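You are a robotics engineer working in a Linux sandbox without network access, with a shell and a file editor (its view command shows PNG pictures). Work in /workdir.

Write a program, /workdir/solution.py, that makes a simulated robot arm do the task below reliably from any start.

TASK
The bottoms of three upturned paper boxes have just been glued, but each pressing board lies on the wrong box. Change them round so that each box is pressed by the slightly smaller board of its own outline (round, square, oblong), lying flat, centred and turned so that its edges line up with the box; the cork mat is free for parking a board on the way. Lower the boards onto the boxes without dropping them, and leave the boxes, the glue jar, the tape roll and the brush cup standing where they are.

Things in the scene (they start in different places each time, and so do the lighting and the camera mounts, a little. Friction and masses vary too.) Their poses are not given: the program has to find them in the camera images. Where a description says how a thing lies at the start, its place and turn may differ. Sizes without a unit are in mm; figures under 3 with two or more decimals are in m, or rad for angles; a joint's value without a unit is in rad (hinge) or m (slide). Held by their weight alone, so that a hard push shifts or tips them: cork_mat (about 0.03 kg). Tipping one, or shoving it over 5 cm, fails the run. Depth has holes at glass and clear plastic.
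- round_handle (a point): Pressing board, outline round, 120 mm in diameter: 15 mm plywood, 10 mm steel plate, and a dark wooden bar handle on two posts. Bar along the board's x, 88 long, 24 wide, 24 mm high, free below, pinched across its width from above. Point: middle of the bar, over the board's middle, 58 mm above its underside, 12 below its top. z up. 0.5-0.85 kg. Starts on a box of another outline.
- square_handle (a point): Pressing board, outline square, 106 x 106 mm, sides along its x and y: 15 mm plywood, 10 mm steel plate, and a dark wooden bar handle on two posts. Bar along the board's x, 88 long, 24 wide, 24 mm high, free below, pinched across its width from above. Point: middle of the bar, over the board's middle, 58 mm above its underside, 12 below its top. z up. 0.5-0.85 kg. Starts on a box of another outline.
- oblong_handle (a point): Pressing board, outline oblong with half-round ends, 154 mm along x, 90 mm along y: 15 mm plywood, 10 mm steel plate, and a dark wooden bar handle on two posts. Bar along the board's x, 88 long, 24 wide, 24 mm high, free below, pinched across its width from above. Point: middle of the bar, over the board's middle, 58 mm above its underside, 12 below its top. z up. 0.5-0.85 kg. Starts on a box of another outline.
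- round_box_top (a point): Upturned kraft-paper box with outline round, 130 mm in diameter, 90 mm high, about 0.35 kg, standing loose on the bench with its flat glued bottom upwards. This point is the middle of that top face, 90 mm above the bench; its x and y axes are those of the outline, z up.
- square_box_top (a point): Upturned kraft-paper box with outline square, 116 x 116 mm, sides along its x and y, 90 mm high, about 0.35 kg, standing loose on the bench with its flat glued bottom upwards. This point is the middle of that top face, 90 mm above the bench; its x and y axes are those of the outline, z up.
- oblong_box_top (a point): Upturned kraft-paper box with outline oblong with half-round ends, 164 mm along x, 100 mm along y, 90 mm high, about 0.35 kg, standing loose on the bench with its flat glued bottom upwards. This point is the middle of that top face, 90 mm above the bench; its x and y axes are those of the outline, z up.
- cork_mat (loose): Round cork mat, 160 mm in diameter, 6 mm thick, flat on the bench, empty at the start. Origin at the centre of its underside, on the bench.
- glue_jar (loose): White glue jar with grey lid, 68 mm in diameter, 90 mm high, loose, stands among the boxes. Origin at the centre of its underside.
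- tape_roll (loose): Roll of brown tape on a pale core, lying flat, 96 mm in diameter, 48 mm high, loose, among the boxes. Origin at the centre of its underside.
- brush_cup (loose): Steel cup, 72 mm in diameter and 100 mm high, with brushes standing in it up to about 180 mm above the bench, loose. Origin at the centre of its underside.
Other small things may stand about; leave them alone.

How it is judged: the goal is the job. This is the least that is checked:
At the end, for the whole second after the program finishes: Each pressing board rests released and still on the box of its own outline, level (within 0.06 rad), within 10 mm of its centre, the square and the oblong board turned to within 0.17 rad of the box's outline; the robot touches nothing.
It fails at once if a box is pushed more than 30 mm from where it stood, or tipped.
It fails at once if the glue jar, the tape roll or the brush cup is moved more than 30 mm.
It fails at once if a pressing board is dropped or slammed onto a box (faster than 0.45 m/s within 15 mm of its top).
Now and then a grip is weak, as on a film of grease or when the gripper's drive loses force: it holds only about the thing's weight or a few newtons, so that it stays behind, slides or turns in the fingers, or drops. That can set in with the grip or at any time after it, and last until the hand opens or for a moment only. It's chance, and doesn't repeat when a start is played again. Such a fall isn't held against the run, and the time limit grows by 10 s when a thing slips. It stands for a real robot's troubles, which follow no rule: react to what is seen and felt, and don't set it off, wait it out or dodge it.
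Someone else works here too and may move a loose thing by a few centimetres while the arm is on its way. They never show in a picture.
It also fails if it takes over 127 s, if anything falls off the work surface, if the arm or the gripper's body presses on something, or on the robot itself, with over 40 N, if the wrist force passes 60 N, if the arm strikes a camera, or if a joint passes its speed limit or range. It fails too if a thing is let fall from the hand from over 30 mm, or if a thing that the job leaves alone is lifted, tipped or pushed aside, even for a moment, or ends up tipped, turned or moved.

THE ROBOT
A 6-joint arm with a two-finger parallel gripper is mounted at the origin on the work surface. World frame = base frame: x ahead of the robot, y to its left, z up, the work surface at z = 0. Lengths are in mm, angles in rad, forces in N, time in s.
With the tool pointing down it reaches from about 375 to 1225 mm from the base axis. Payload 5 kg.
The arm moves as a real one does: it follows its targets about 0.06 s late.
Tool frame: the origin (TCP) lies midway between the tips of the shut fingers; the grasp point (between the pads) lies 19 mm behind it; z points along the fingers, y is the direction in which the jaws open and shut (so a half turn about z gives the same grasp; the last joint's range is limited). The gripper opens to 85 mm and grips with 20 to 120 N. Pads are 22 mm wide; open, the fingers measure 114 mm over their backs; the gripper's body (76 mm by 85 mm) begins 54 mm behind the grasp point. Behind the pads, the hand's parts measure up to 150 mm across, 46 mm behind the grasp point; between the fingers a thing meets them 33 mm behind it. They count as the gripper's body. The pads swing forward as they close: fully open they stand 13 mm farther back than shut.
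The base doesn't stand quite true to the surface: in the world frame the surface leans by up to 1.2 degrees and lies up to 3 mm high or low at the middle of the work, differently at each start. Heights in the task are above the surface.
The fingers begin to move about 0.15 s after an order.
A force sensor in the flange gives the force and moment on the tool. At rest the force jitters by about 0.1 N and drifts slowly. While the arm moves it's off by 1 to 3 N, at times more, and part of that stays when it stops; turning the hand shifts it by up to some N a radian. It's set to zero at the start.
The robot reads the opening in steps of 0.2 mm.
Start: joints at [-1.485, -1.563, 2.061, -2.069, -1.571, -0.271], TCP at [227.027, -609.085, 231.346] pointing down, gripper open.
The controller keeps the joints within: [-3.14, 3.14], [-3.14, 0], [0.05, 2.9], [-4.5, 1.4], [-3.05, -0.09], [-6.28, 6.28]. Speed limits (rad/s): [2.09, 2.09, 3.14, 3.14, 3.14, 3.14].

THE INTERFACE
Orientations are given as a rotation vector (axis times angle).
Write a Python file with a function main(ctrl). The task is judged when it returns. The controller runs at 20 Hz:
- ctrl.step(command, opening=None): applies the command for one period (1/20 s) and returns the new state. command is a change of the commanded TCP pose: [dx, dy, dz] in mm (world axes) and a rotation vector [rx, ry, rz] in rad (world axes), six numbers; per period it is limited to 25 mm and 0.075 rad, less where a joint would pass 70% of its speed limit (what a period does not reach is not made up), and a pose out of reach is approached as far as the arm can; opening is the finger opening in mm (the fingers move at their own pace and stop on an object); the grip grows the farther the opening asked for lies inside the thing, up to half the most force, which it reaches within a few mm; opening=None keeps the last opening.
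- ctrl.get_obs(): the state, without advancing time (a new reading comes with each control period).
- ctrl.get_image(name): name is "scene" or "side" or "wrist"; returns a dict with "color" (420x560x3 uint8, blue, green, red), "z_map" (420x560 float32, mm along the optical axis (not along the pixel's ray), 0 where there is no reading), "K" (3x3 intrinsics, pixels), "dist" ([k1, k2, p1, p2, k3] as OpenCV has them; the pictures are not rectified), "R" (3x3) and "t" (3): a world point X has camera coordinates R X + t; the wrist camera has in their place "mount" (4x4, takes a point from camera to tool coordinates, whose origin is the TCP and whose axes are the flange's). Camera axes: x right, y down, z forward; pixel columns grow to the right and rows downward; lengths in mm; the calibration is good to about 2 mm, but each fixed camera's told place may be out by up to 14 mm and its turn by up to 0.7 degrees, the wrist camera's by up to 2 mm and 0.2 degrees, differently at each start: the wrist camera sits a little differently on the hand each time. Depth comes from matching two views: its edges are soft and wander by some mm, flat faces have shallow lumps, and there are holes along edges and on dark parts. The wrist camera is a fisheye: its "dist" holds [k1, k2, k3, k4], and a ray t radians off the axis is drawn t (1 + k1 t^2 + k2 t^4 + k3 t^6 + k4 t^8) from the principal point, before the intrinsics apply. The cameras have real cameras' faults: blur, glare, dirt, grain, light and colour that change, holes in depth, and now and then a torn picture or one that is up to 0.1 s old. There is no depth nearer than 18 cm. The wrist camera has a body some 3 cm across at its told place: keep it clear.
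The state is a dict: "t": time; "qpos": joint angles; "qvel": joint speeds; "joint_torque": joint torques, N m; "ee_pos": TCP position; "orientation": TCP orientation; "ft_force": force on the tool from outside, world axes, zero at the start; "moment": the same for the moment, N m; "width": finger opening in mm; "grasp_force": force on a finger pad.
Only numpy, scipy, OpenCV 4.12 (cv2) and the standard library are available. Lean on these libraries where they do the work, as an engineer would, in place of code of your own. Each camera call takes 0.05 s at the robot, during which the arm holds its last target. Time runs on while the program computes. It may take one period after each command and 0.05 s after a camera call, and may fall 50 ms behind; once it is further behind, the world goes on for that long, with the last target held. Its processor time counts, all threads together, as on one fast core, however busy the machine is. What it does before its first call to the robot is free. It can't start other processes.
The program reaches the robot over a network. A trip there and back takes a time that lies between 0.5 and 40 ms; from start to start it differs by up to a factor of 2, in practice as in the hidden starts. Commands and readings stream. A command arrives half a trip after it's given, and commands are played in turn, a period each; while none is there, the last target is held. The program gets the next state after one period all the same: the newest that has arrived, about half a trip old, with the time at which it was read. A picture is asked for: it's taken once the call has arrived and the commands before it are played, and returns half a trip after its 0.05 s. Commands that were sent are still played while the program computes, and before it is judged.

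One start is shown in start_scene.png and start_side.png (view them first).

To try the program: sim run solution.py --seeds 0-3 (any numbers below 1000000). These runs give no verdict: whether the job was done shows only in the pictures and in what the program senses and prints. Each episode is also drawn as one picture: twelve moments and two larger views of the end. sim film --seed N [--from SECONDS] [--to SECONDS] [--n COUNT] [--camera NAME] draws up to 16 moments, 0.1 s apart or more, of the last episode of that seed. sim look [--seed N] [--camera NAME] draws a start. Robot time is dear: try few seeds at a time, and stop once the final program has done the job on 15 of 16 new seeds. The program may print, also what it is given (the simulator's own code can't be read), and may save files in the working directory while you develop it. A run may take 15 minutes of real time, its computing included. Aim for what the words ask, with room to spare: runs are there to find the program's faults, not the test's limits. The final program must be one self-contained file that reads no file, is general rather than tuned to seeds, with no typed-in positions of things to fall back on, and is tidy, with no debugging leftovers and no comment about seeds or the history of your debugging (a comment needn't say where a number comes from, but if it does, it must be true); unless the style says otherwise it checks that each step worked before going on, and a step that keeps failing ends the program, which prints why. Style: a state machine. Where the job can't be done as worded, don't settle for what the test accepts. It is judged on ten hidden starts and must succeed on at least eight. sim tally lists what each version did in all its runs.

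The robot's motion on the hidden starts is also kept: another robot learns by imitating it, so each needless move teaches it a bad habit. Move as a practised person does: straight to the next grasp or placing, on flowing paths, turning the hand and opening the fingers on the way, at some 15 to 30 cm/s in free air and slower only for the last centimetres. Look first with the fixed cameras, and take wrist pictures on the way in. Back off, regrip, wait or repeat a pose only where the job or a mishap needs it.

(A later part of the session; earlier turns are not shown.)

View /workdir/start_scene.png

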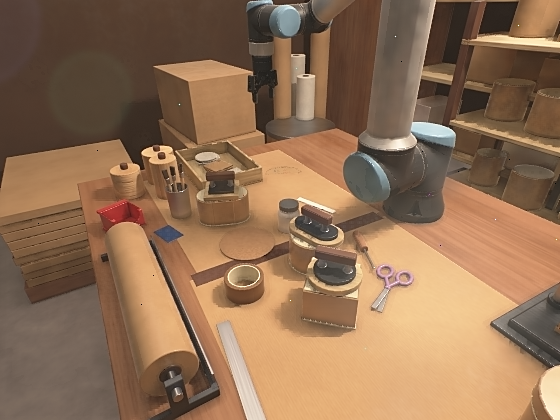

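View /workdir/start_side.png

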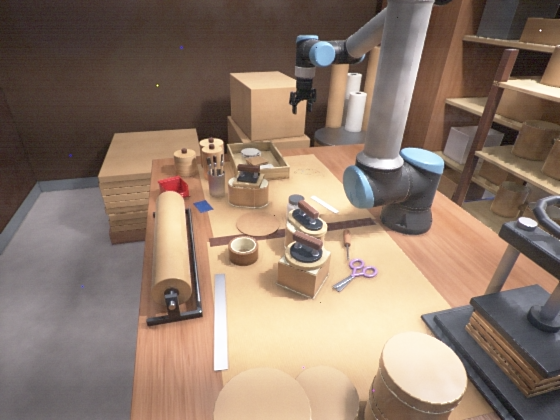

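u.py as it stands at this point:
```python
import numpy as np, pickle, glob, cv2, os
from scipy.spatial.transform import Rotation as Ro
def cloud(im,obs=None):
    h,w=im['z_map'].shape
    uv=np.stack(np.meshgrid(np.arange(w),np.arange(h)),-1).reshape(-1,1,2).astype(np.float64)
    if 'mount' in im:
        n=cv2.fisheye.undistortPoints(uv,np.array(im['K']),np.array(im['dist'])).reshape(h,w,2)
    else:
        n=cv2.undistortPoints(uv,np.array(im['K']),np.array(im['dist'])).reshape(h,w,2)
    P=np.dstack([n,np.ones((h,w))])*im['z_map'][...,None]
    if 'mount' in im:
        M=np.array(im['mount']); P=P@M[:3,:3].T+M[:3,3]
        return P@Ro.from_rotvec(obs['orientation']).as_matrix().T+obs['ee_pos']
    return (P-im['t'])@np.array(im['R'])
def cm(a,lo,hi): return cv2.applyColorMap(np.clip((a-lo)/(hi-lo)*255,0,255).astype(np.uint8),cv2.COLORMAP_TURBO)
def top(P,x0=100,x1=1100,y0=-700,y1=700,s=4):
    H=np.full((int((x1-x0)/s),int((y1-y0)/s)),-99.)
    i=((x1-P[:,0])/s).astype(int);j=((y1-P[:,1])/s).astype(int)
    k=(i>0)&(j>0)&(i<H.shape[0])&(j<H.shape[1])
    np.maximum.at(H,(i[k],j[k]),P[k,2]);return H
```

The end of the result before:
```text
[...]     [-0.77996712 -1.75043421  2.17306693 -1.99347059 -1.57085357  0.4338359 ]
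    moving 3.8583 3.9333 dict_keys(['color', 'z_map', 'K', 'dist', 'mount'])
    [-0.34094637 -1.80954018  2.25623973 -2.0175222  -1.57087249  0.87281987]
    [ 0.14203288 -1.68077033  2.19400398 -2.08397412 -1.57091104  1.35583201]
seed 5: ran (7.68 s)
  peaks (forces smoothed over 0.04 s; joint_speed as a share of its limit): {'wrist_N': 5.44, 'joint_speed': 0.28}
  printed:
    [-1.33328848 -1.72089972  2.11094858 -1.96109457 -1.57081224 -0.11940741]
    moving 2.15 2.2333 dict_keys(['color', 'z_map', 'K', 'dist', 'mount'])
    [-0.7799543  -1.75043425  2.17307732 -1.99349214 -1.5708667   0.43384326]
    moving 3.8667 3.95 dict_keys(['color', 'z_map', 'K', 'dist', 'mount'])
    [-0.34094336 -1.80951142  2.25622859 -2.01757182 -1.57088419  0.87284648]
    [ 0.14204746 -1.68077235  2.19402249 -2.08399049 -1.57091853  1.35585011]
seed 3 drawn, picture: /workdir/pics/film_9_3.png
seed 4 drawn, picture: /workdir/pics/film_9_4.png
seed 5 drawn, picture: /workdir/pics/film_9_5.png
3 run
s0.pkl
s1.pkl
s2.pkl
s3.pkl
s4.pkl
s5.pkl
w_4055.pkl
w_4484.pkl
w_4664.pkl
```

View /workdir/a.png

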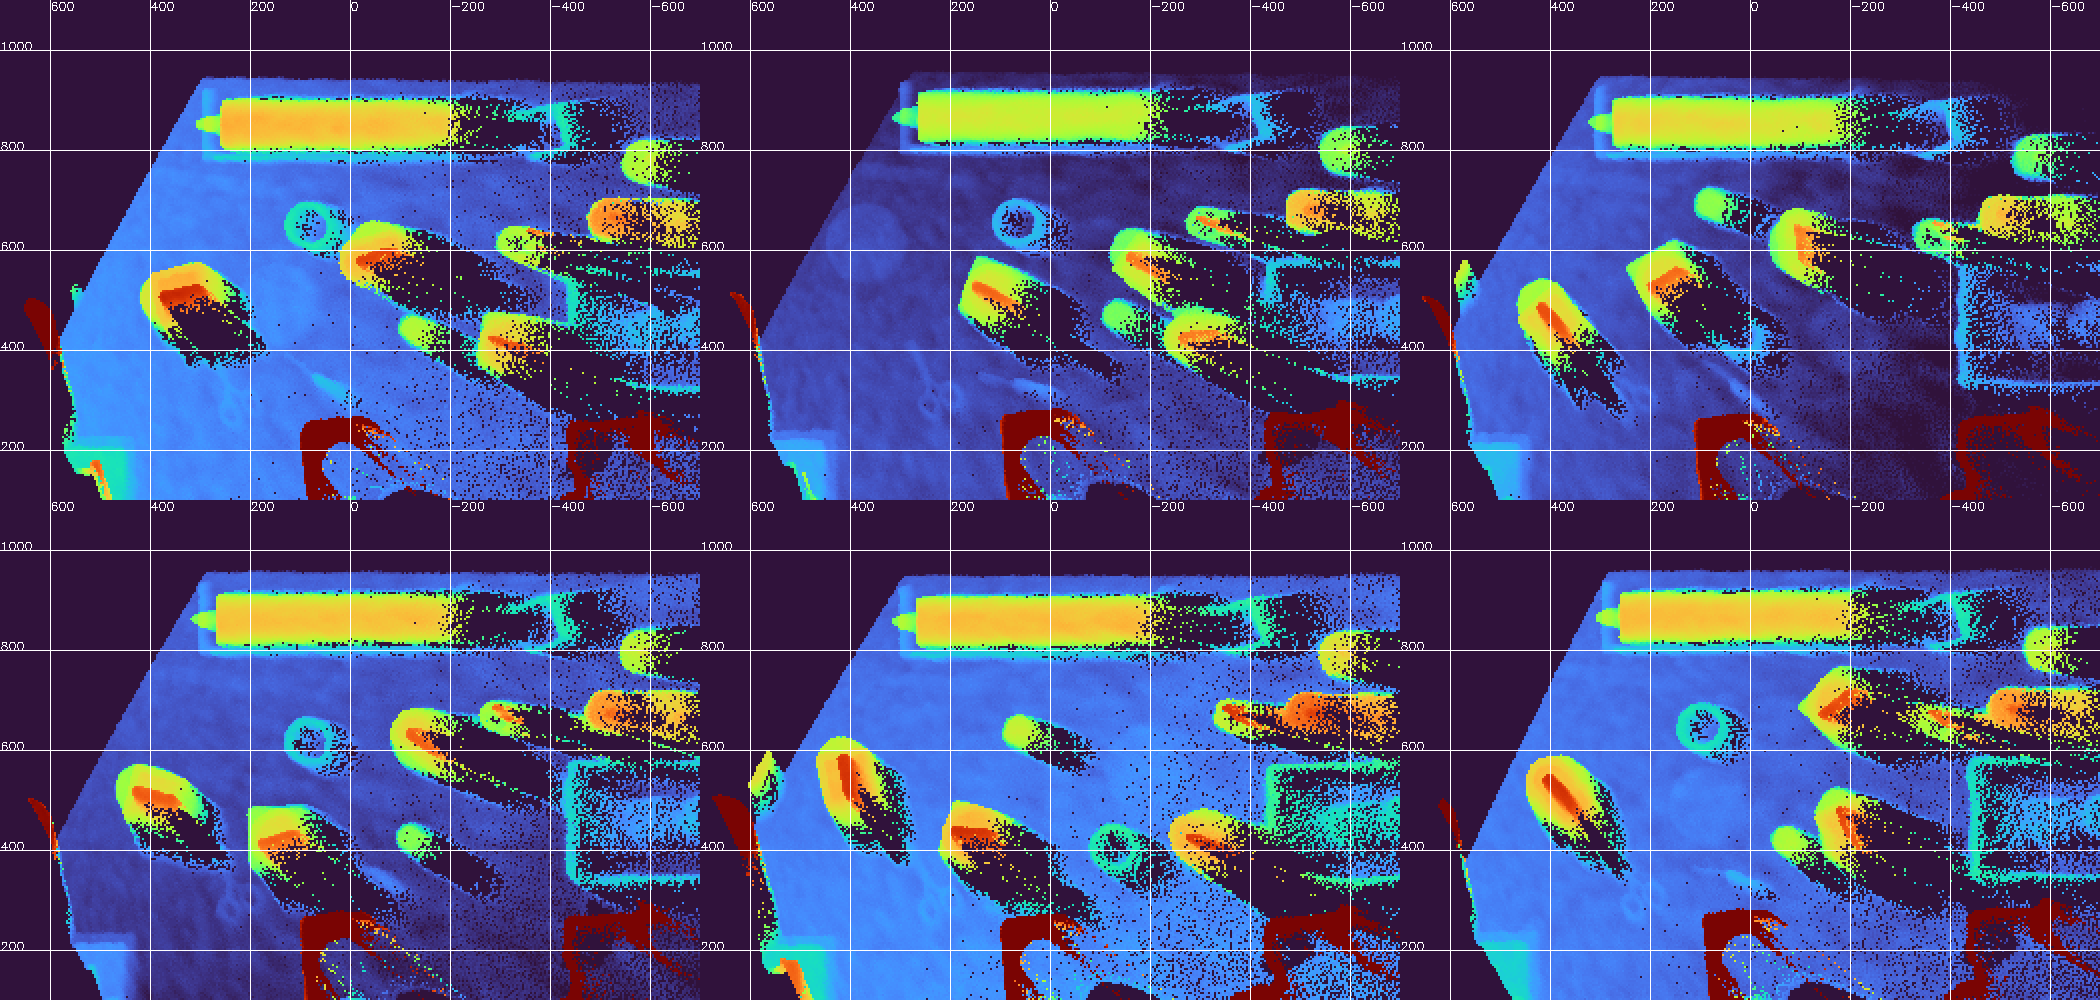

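```bash
cd /workdir; mv data/w_4484.pkl data/w3.pkl; mv data/w_4055.pkl data/w4.pkl; mv data/w_4664.pkl data/w5.pkl; cat > v3.py <<'E'
from u import *
for s,f in((3,'a'),(5,'b')):
    d,log=pickle.load(open('data/w%d.pkl'%s,'rb'))
    o=[]
    for im,ob,_ in d:
        P=cloud(im,ob);h=cm(P[...,2],-20,180);h[im['z_map']==0]=0
        o.append(np.hstack([im['color'],h]))
    cv2.imwrite(f+'.png',np.vstack([np.hstack(o[i:i+2]) for i in(0,2,4)]))
np.set_printoptions(suppress=True,precision=2,linewidth=150);print(np.array(log)[20:62])
E
python3 v3.py
```

View /workdir/a.png

View /workdir/b.png

```text
[[   1.12  300.   -500.    280.    299.66 -500.61  279.88   -0.4    -0.06    1.1 ]
 [   1.17  300.   -500.    280.    300.07 -500.01  280.17    0.14   -0.3     0.43]
 [   1.22  300.   -500.    280.    300.09 -499.93  280.15   -0.08   -0.44    0.14]
 [   1.27  300.   -500.    280.    300.05 -499.96  280.07   -0.16   -0.4    -0.06]
 [   1.4   300.65 -499.19  279.93  300.   -499.99  280.01   -0.02   -0.8     0.03]
 [   1.45  302.55 -496.81  279.75  300.26 -499.67  279.97   -0.04   -1.14   -0.22]
 [   1.5   305.6  -493.    279.44  301.34 -498.36  279.86   -1.27   -1.58    0.21]
 [   1.55  309.72 -487.85  279.03  303.56 -495.6   279.65   -0.33   -0.91   -0.17]
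 [   1.6   314.81 -481.48  278.52  306.91 -491.42  279.29   -0.05   -0.07   -0.7 ]
 [   1.65  320.8  -474.    277.92  311.33 -485.89  278.84   -0.17    0.19   -0.34]
 [   1.7   327.59 -465.52  277.24  316.7  -479.2   278.31   -1.22   -0.45   -0.09]
 [   1.75  335.08 -456.15  276.49  322.96 -471.39  277.68   -1.17   -1.7     2.04]
 [   1.8   343.2  -446.    275.68  329.97 -462.65  277.     -0.46   -1.92   -0.54]
 [   1.85  351.85 -435.19  274.81  337.66 -453.03  276.23    0.83   -1.09   -1.05]
 [   1.9   360.95 -423.81  273.91  345.97 -442.65  275.39    0.08   -0.76   -0.  ]
 [   1.95  370.4  -412.    272.96  354.78 -431.67  274.53   -0.75   -0.94    0.72]
 [   2.    380.12 -399.85  271.99  363.98 -420.16  273.6     0.25   -0.64    1.41]
 [   2.05  390.01 -387.48  271.    373.52 -408.25  272.68    1.88   -0.91    1.15]
 [   2.1   400.   -375.    270.    383.31 -396.02  271.69    1.51   -1.38    1.39]
 [   2.15  409.99 -362.52  269.    393.23 -383.61  270.7    -0.32    0.57    1.77]
 [   2.28  419.88 -350.15  268.01  410.02 -362.11  268.95   -1.04   -0.59    0.06]
 [   2.33  429.6  -338.    267.04  414.44 -357.13  268.64   -3.55   -4.55    0.3 ]
 [   2.38  439.05 -326.19  266.09  423.02 -346.57  267.78   -0.88   -2.39    0.87]
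 [   2.43  448.15 -314.81  265.19  432.49 -334.64  266.79   -1.3    -2.38   -0.44]
 [   2.48  456.8  -304.    264.32  441.85 -322.84  265.84    0.32   -1.86   -0.14]
 [   2.53  464.92 -293.85  263.51  450.84 -311.54  264.94    0.61   -1.08    0.2 ]
 [   2.58  472.41 -284.48  262.76  459.33 -300.89  264.1     1.63   -0.21    1.37]
 [   2.63  479.2  -276.    262.08  467.25 -290.97  263.3    -0.16    1.14    1.16]
 [   2.68  485.19 -268.52  261.48  474.52 -281.84  262.55    1.1     0.28    1.44]
 [   2.73  490.28 -262.15  260.97  481.05 -273.66  261.9     0.61    0.83    0.18]
 [   2.78  494.4  -257.    260.56  486.74 -266.52  261.33    1.5     0.44    0.81]
 [   2.83  497.45 -253.19  260.25  491.52 -260.54  260.84    1.04   -0.15    0.08]
 [   2.88  499.35 -250.81  260.07  495.29 -255.79  260.45    0.66   -0.05   -0.44]
 [   2.93  500.   -250.    260.    497.98 -252.45  260.2     1.96   -0.21    0.  ]
 [   2.98  500.   -250.    260.    499.47 -250.55  260.03    1.42   -0.27    0.48]
 [   3.03  500.   -250.    260.    500.   -249.9   259.97    0.71   -0.36    0.11]
 [   3.08  500.   -250.    260.    500.06 -249.87  259.98    0.09   -0.34   -0.23]
 [   3.13  500.   -250.    260.    500.04 -249.91  259.98   -0.19   -0.42   -0.12]
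 [   3.27  500.09 -248.83  259.91  500.01 -249.99  260.     -0.02   -0.47   -0.15]
 [   3.32  500.36 -245.46  259.64  500.06 -249.53  259.96   -0.18   -1.58    0.71]
 [   3.37  500.79 -240.06  259.21  500.21 -247.63  259.82    0.22   -0.98    0.67]
 [   3.42  501.37 -232.85  258.63  500.56 -243.72  259.51   -1.31   -1.59   -0.15]]
```

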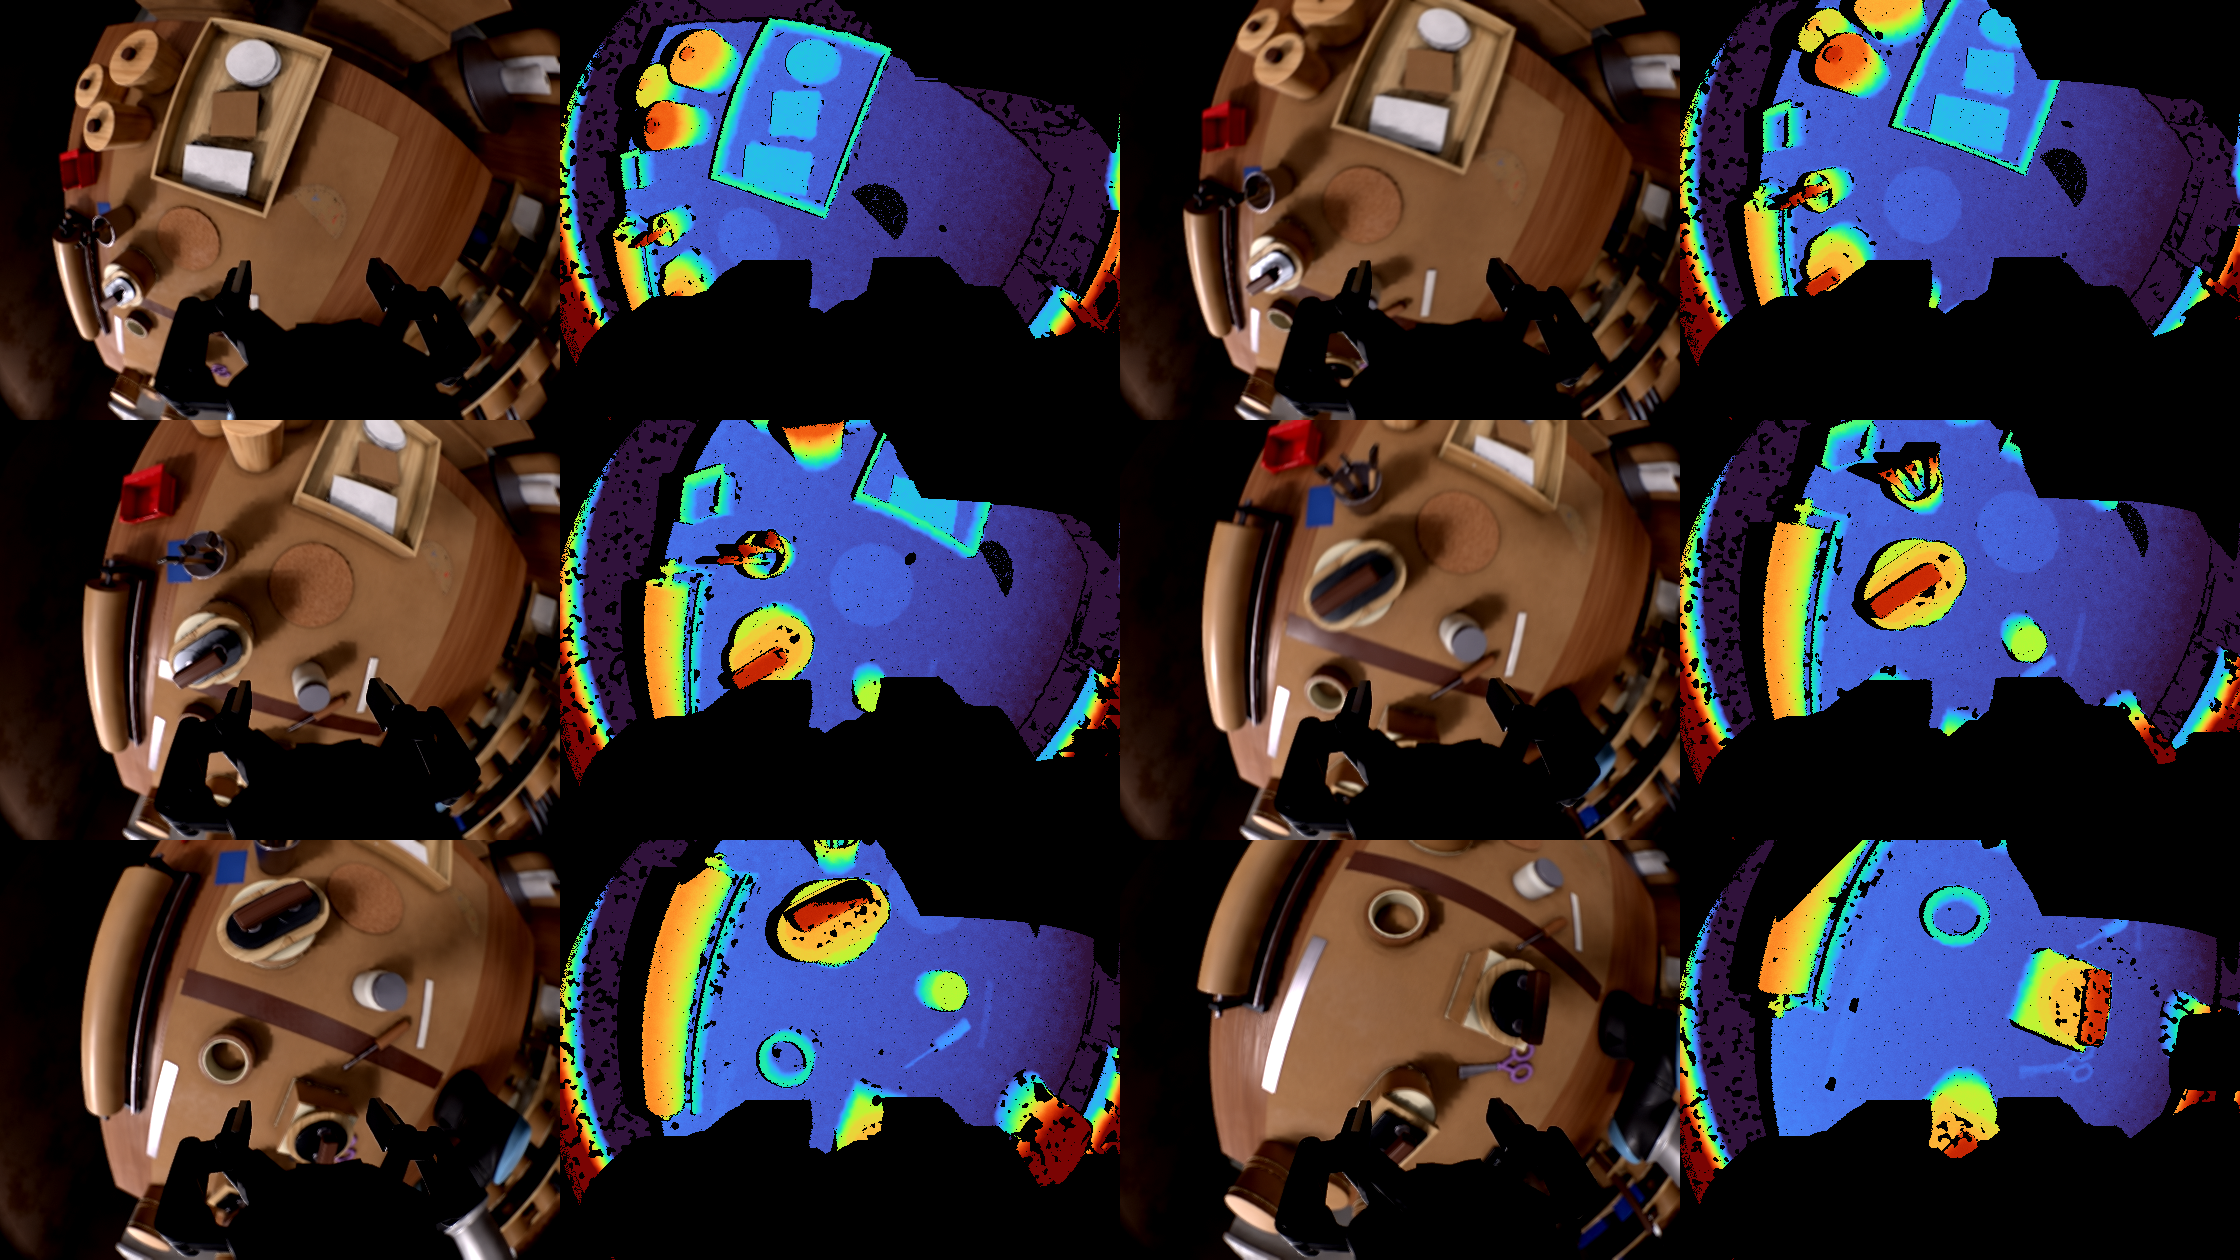

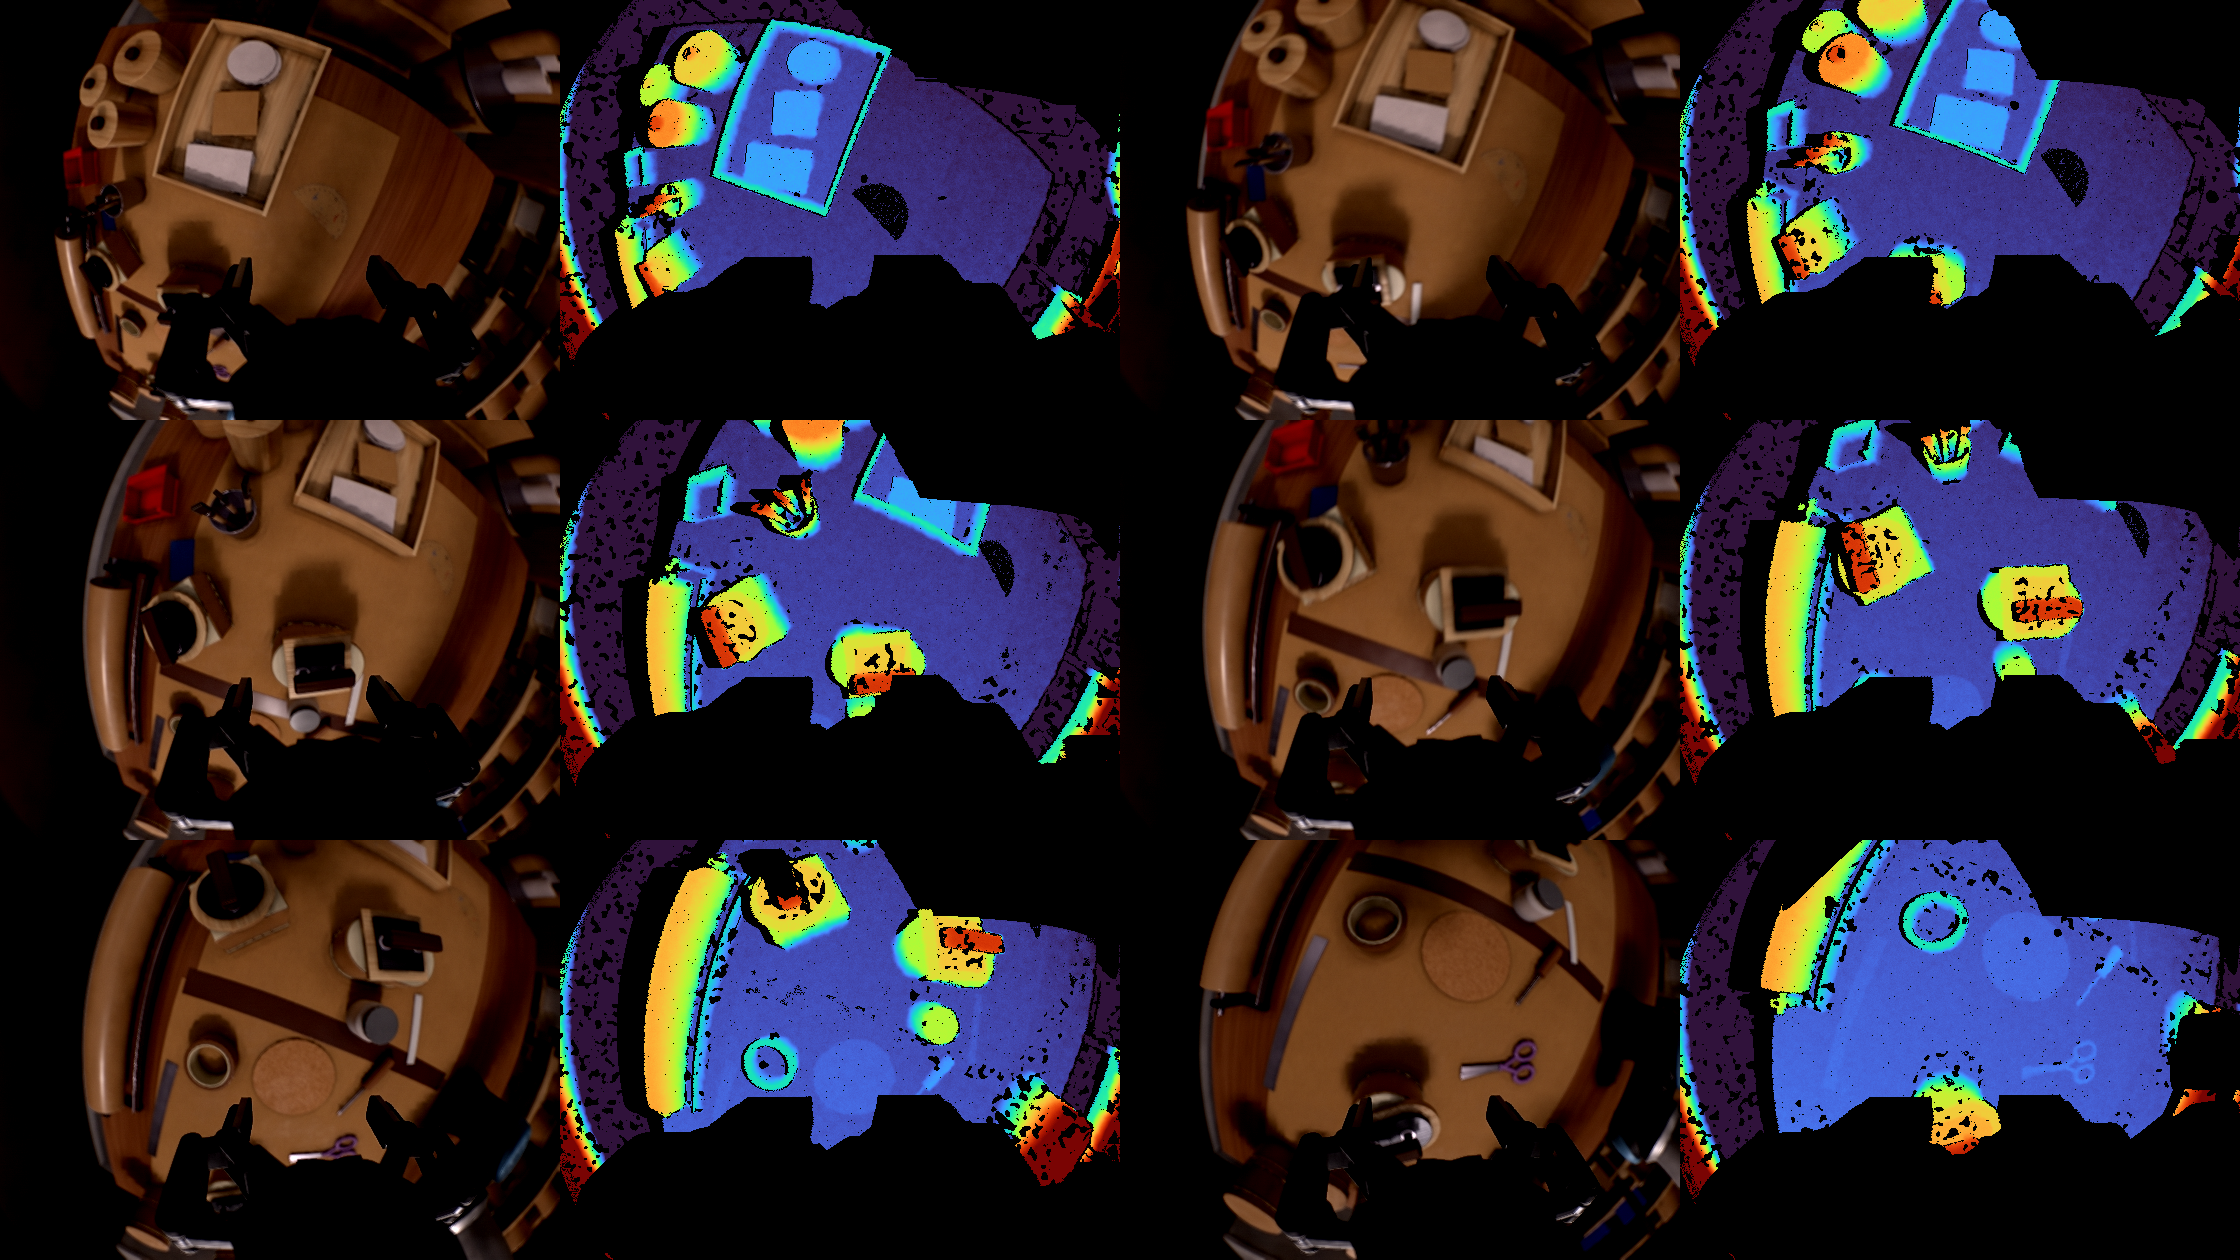

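```bash
cd /workdir; cat >> u.py <<'E'
def plane(P,ok):
    Q=P[ok&(P[...,0]>250)&(P[...,0]<780)&(abs(P[...,1])<600)&(abs(P[...,2])<40)][::7]
    A=np.c_[Q[:,0]-520,Q[:,1],np.ones(len(Q))];c=np.r_[0,0,np.median(Q[:,2])]
    for t in(20,10,5,3,3):
        k=abs(A@c-Q[:,2])<t;c=np.linalg.lstsq(A[k],Q[k,2],rcond=None)[0]
    return c,P[...,2]-(P[...,0]-520)*c[0]-P[...,1]*c[1]-c[2]
E
cat > v4.py <<'E'
from u import *
np.set_printoptions(suppress=True,precision=4)
o=[]
for s in(3,4,5):
    d,log=pickle.load(open('data/w%d.pkl'%s,'rb'));f=pickle.load(open('data/s%d.pkl'%s,'rb'))
    r=[]
    for i,(im,ob) in enumerate([(f['scene'][0],0),(f['scene'][1],0),(f['side'][0],0),(f['wrist'][0],f['obs'])]+[x[:2] for x in d]):
        P=cloud(im,ob);c,h=plane(P,im['z_map']>0);print(s,i,c)
        a=cm(h,-8,10);a[im['z_map']==0]=0
        if i in(0,1,2,7):r.append(a)
    o.append(np.hstack(r))
cv2.imwrite('a.png',np.vstack(o))
d,log=pickle.load(open('data/w5.pkl','rb'));f=pickle.load(open('data/s5.pkl','rb'))
o=[]
for im,ob,c0 in[(d[3][0],d[3][1],(450,-190)),(d[4][0],d[4][1],(450,-190)),(f['scene'][0],0,(450,-190)),(f['scene'][0],0,(520,380))]:
    P=cloud(im,ob);c,h=plane(P,im['z_map']>0);P[...,2]=h;Q=P[im['z_map']>0]-np.r_[c0,0];Q=Q[(abs(Q[:,:2])<125).all(1)];Q=Q[np.argsort(Q[:,2])]
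    a=np.zeros((500,500,3),np.uint8);b=a.copy();col=cm(Q[:,2:3],-10,170)[:,0]
    for q,k in zip(Q,col):
        cv2.circle(a,(int(250+2*q[1]),int(250+2*q[0])),1,k.tolist(),-1)
        if abs(q[0])<10:cv2.circle(b,(int(250+2*q[1]),int(420-2*q[2])),1,k.tolist(),-1)
    for z in(0,90,105,115,160):cv2.line(b,(0,420-2*z),(500,420-2*z),(70,70,70))
    o.append(np.vstack([a,b]))
cv2.imwrite('b.png',np.hstack(o))
E
python3 v4.py
```

View /workdir/a.png

View /workdir/b.png

```text
3 0 [ 0.0218  0.0009 -4.4014]
3 1 [ 0.0221  0.0011 -4.4446]
3 2 [ 0.0197 -0.0075  8.2829]
3 3 [ 0.0319 -0.0199 -8.7912]
3 4 [ 0.02    0.0018 -1.3658]
3 5 [ 0.0207  0.0029 -1.7856]
3 6 [ 0.0209  0.003  -0.6806]
3 7 [ 0.022   0.004  -1.2832]
3 8 [0.0227 0.0039 0.0471]
3 9 [0.0241 0.0052 0.2135]
4 0 [-0.0202 -0.0041 12.7435]
4 1 [-0.0192 -0.0041 12.9229]
4 2 [-0.0207 -0.0002 -5.0384]
4 3 [  0.0104  -0.0363 -10.6632]
4 4 [-0.0122 -0.0072 -0.5866]
4 5 [-0.0114 -0.006  -0.4812]
4 6 [-0.011  -0.006   0.5136]
4 7 [-0.0104 -0.0055  0.0123]
4 8 [-0.0098 -0.0055  1.1264]
4 9 [-0.0081 -0.004   1.3977]
5 0 [-0.0067  0.0111  5.9618]
5 1 [-0.0073  0.0116  5.9009]
5 2 [ 0.0002  0.0209 -8.2902]
5 3 [  0.0194  -0.0145 -14.6144]
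5 4 [-0.0014  0.0125 -5.456 ]
5 5 [-0.0002  0.0137 -5.2782]
5 6 [-0.0001  0.0134 -3.8799]
5 7 [ 0.0001  0.0142 -4.4981]
5 8 [ 0.0003  0.0146 -2.7619]
5 9 [ 0.0026  0.015  -2.1261]
```

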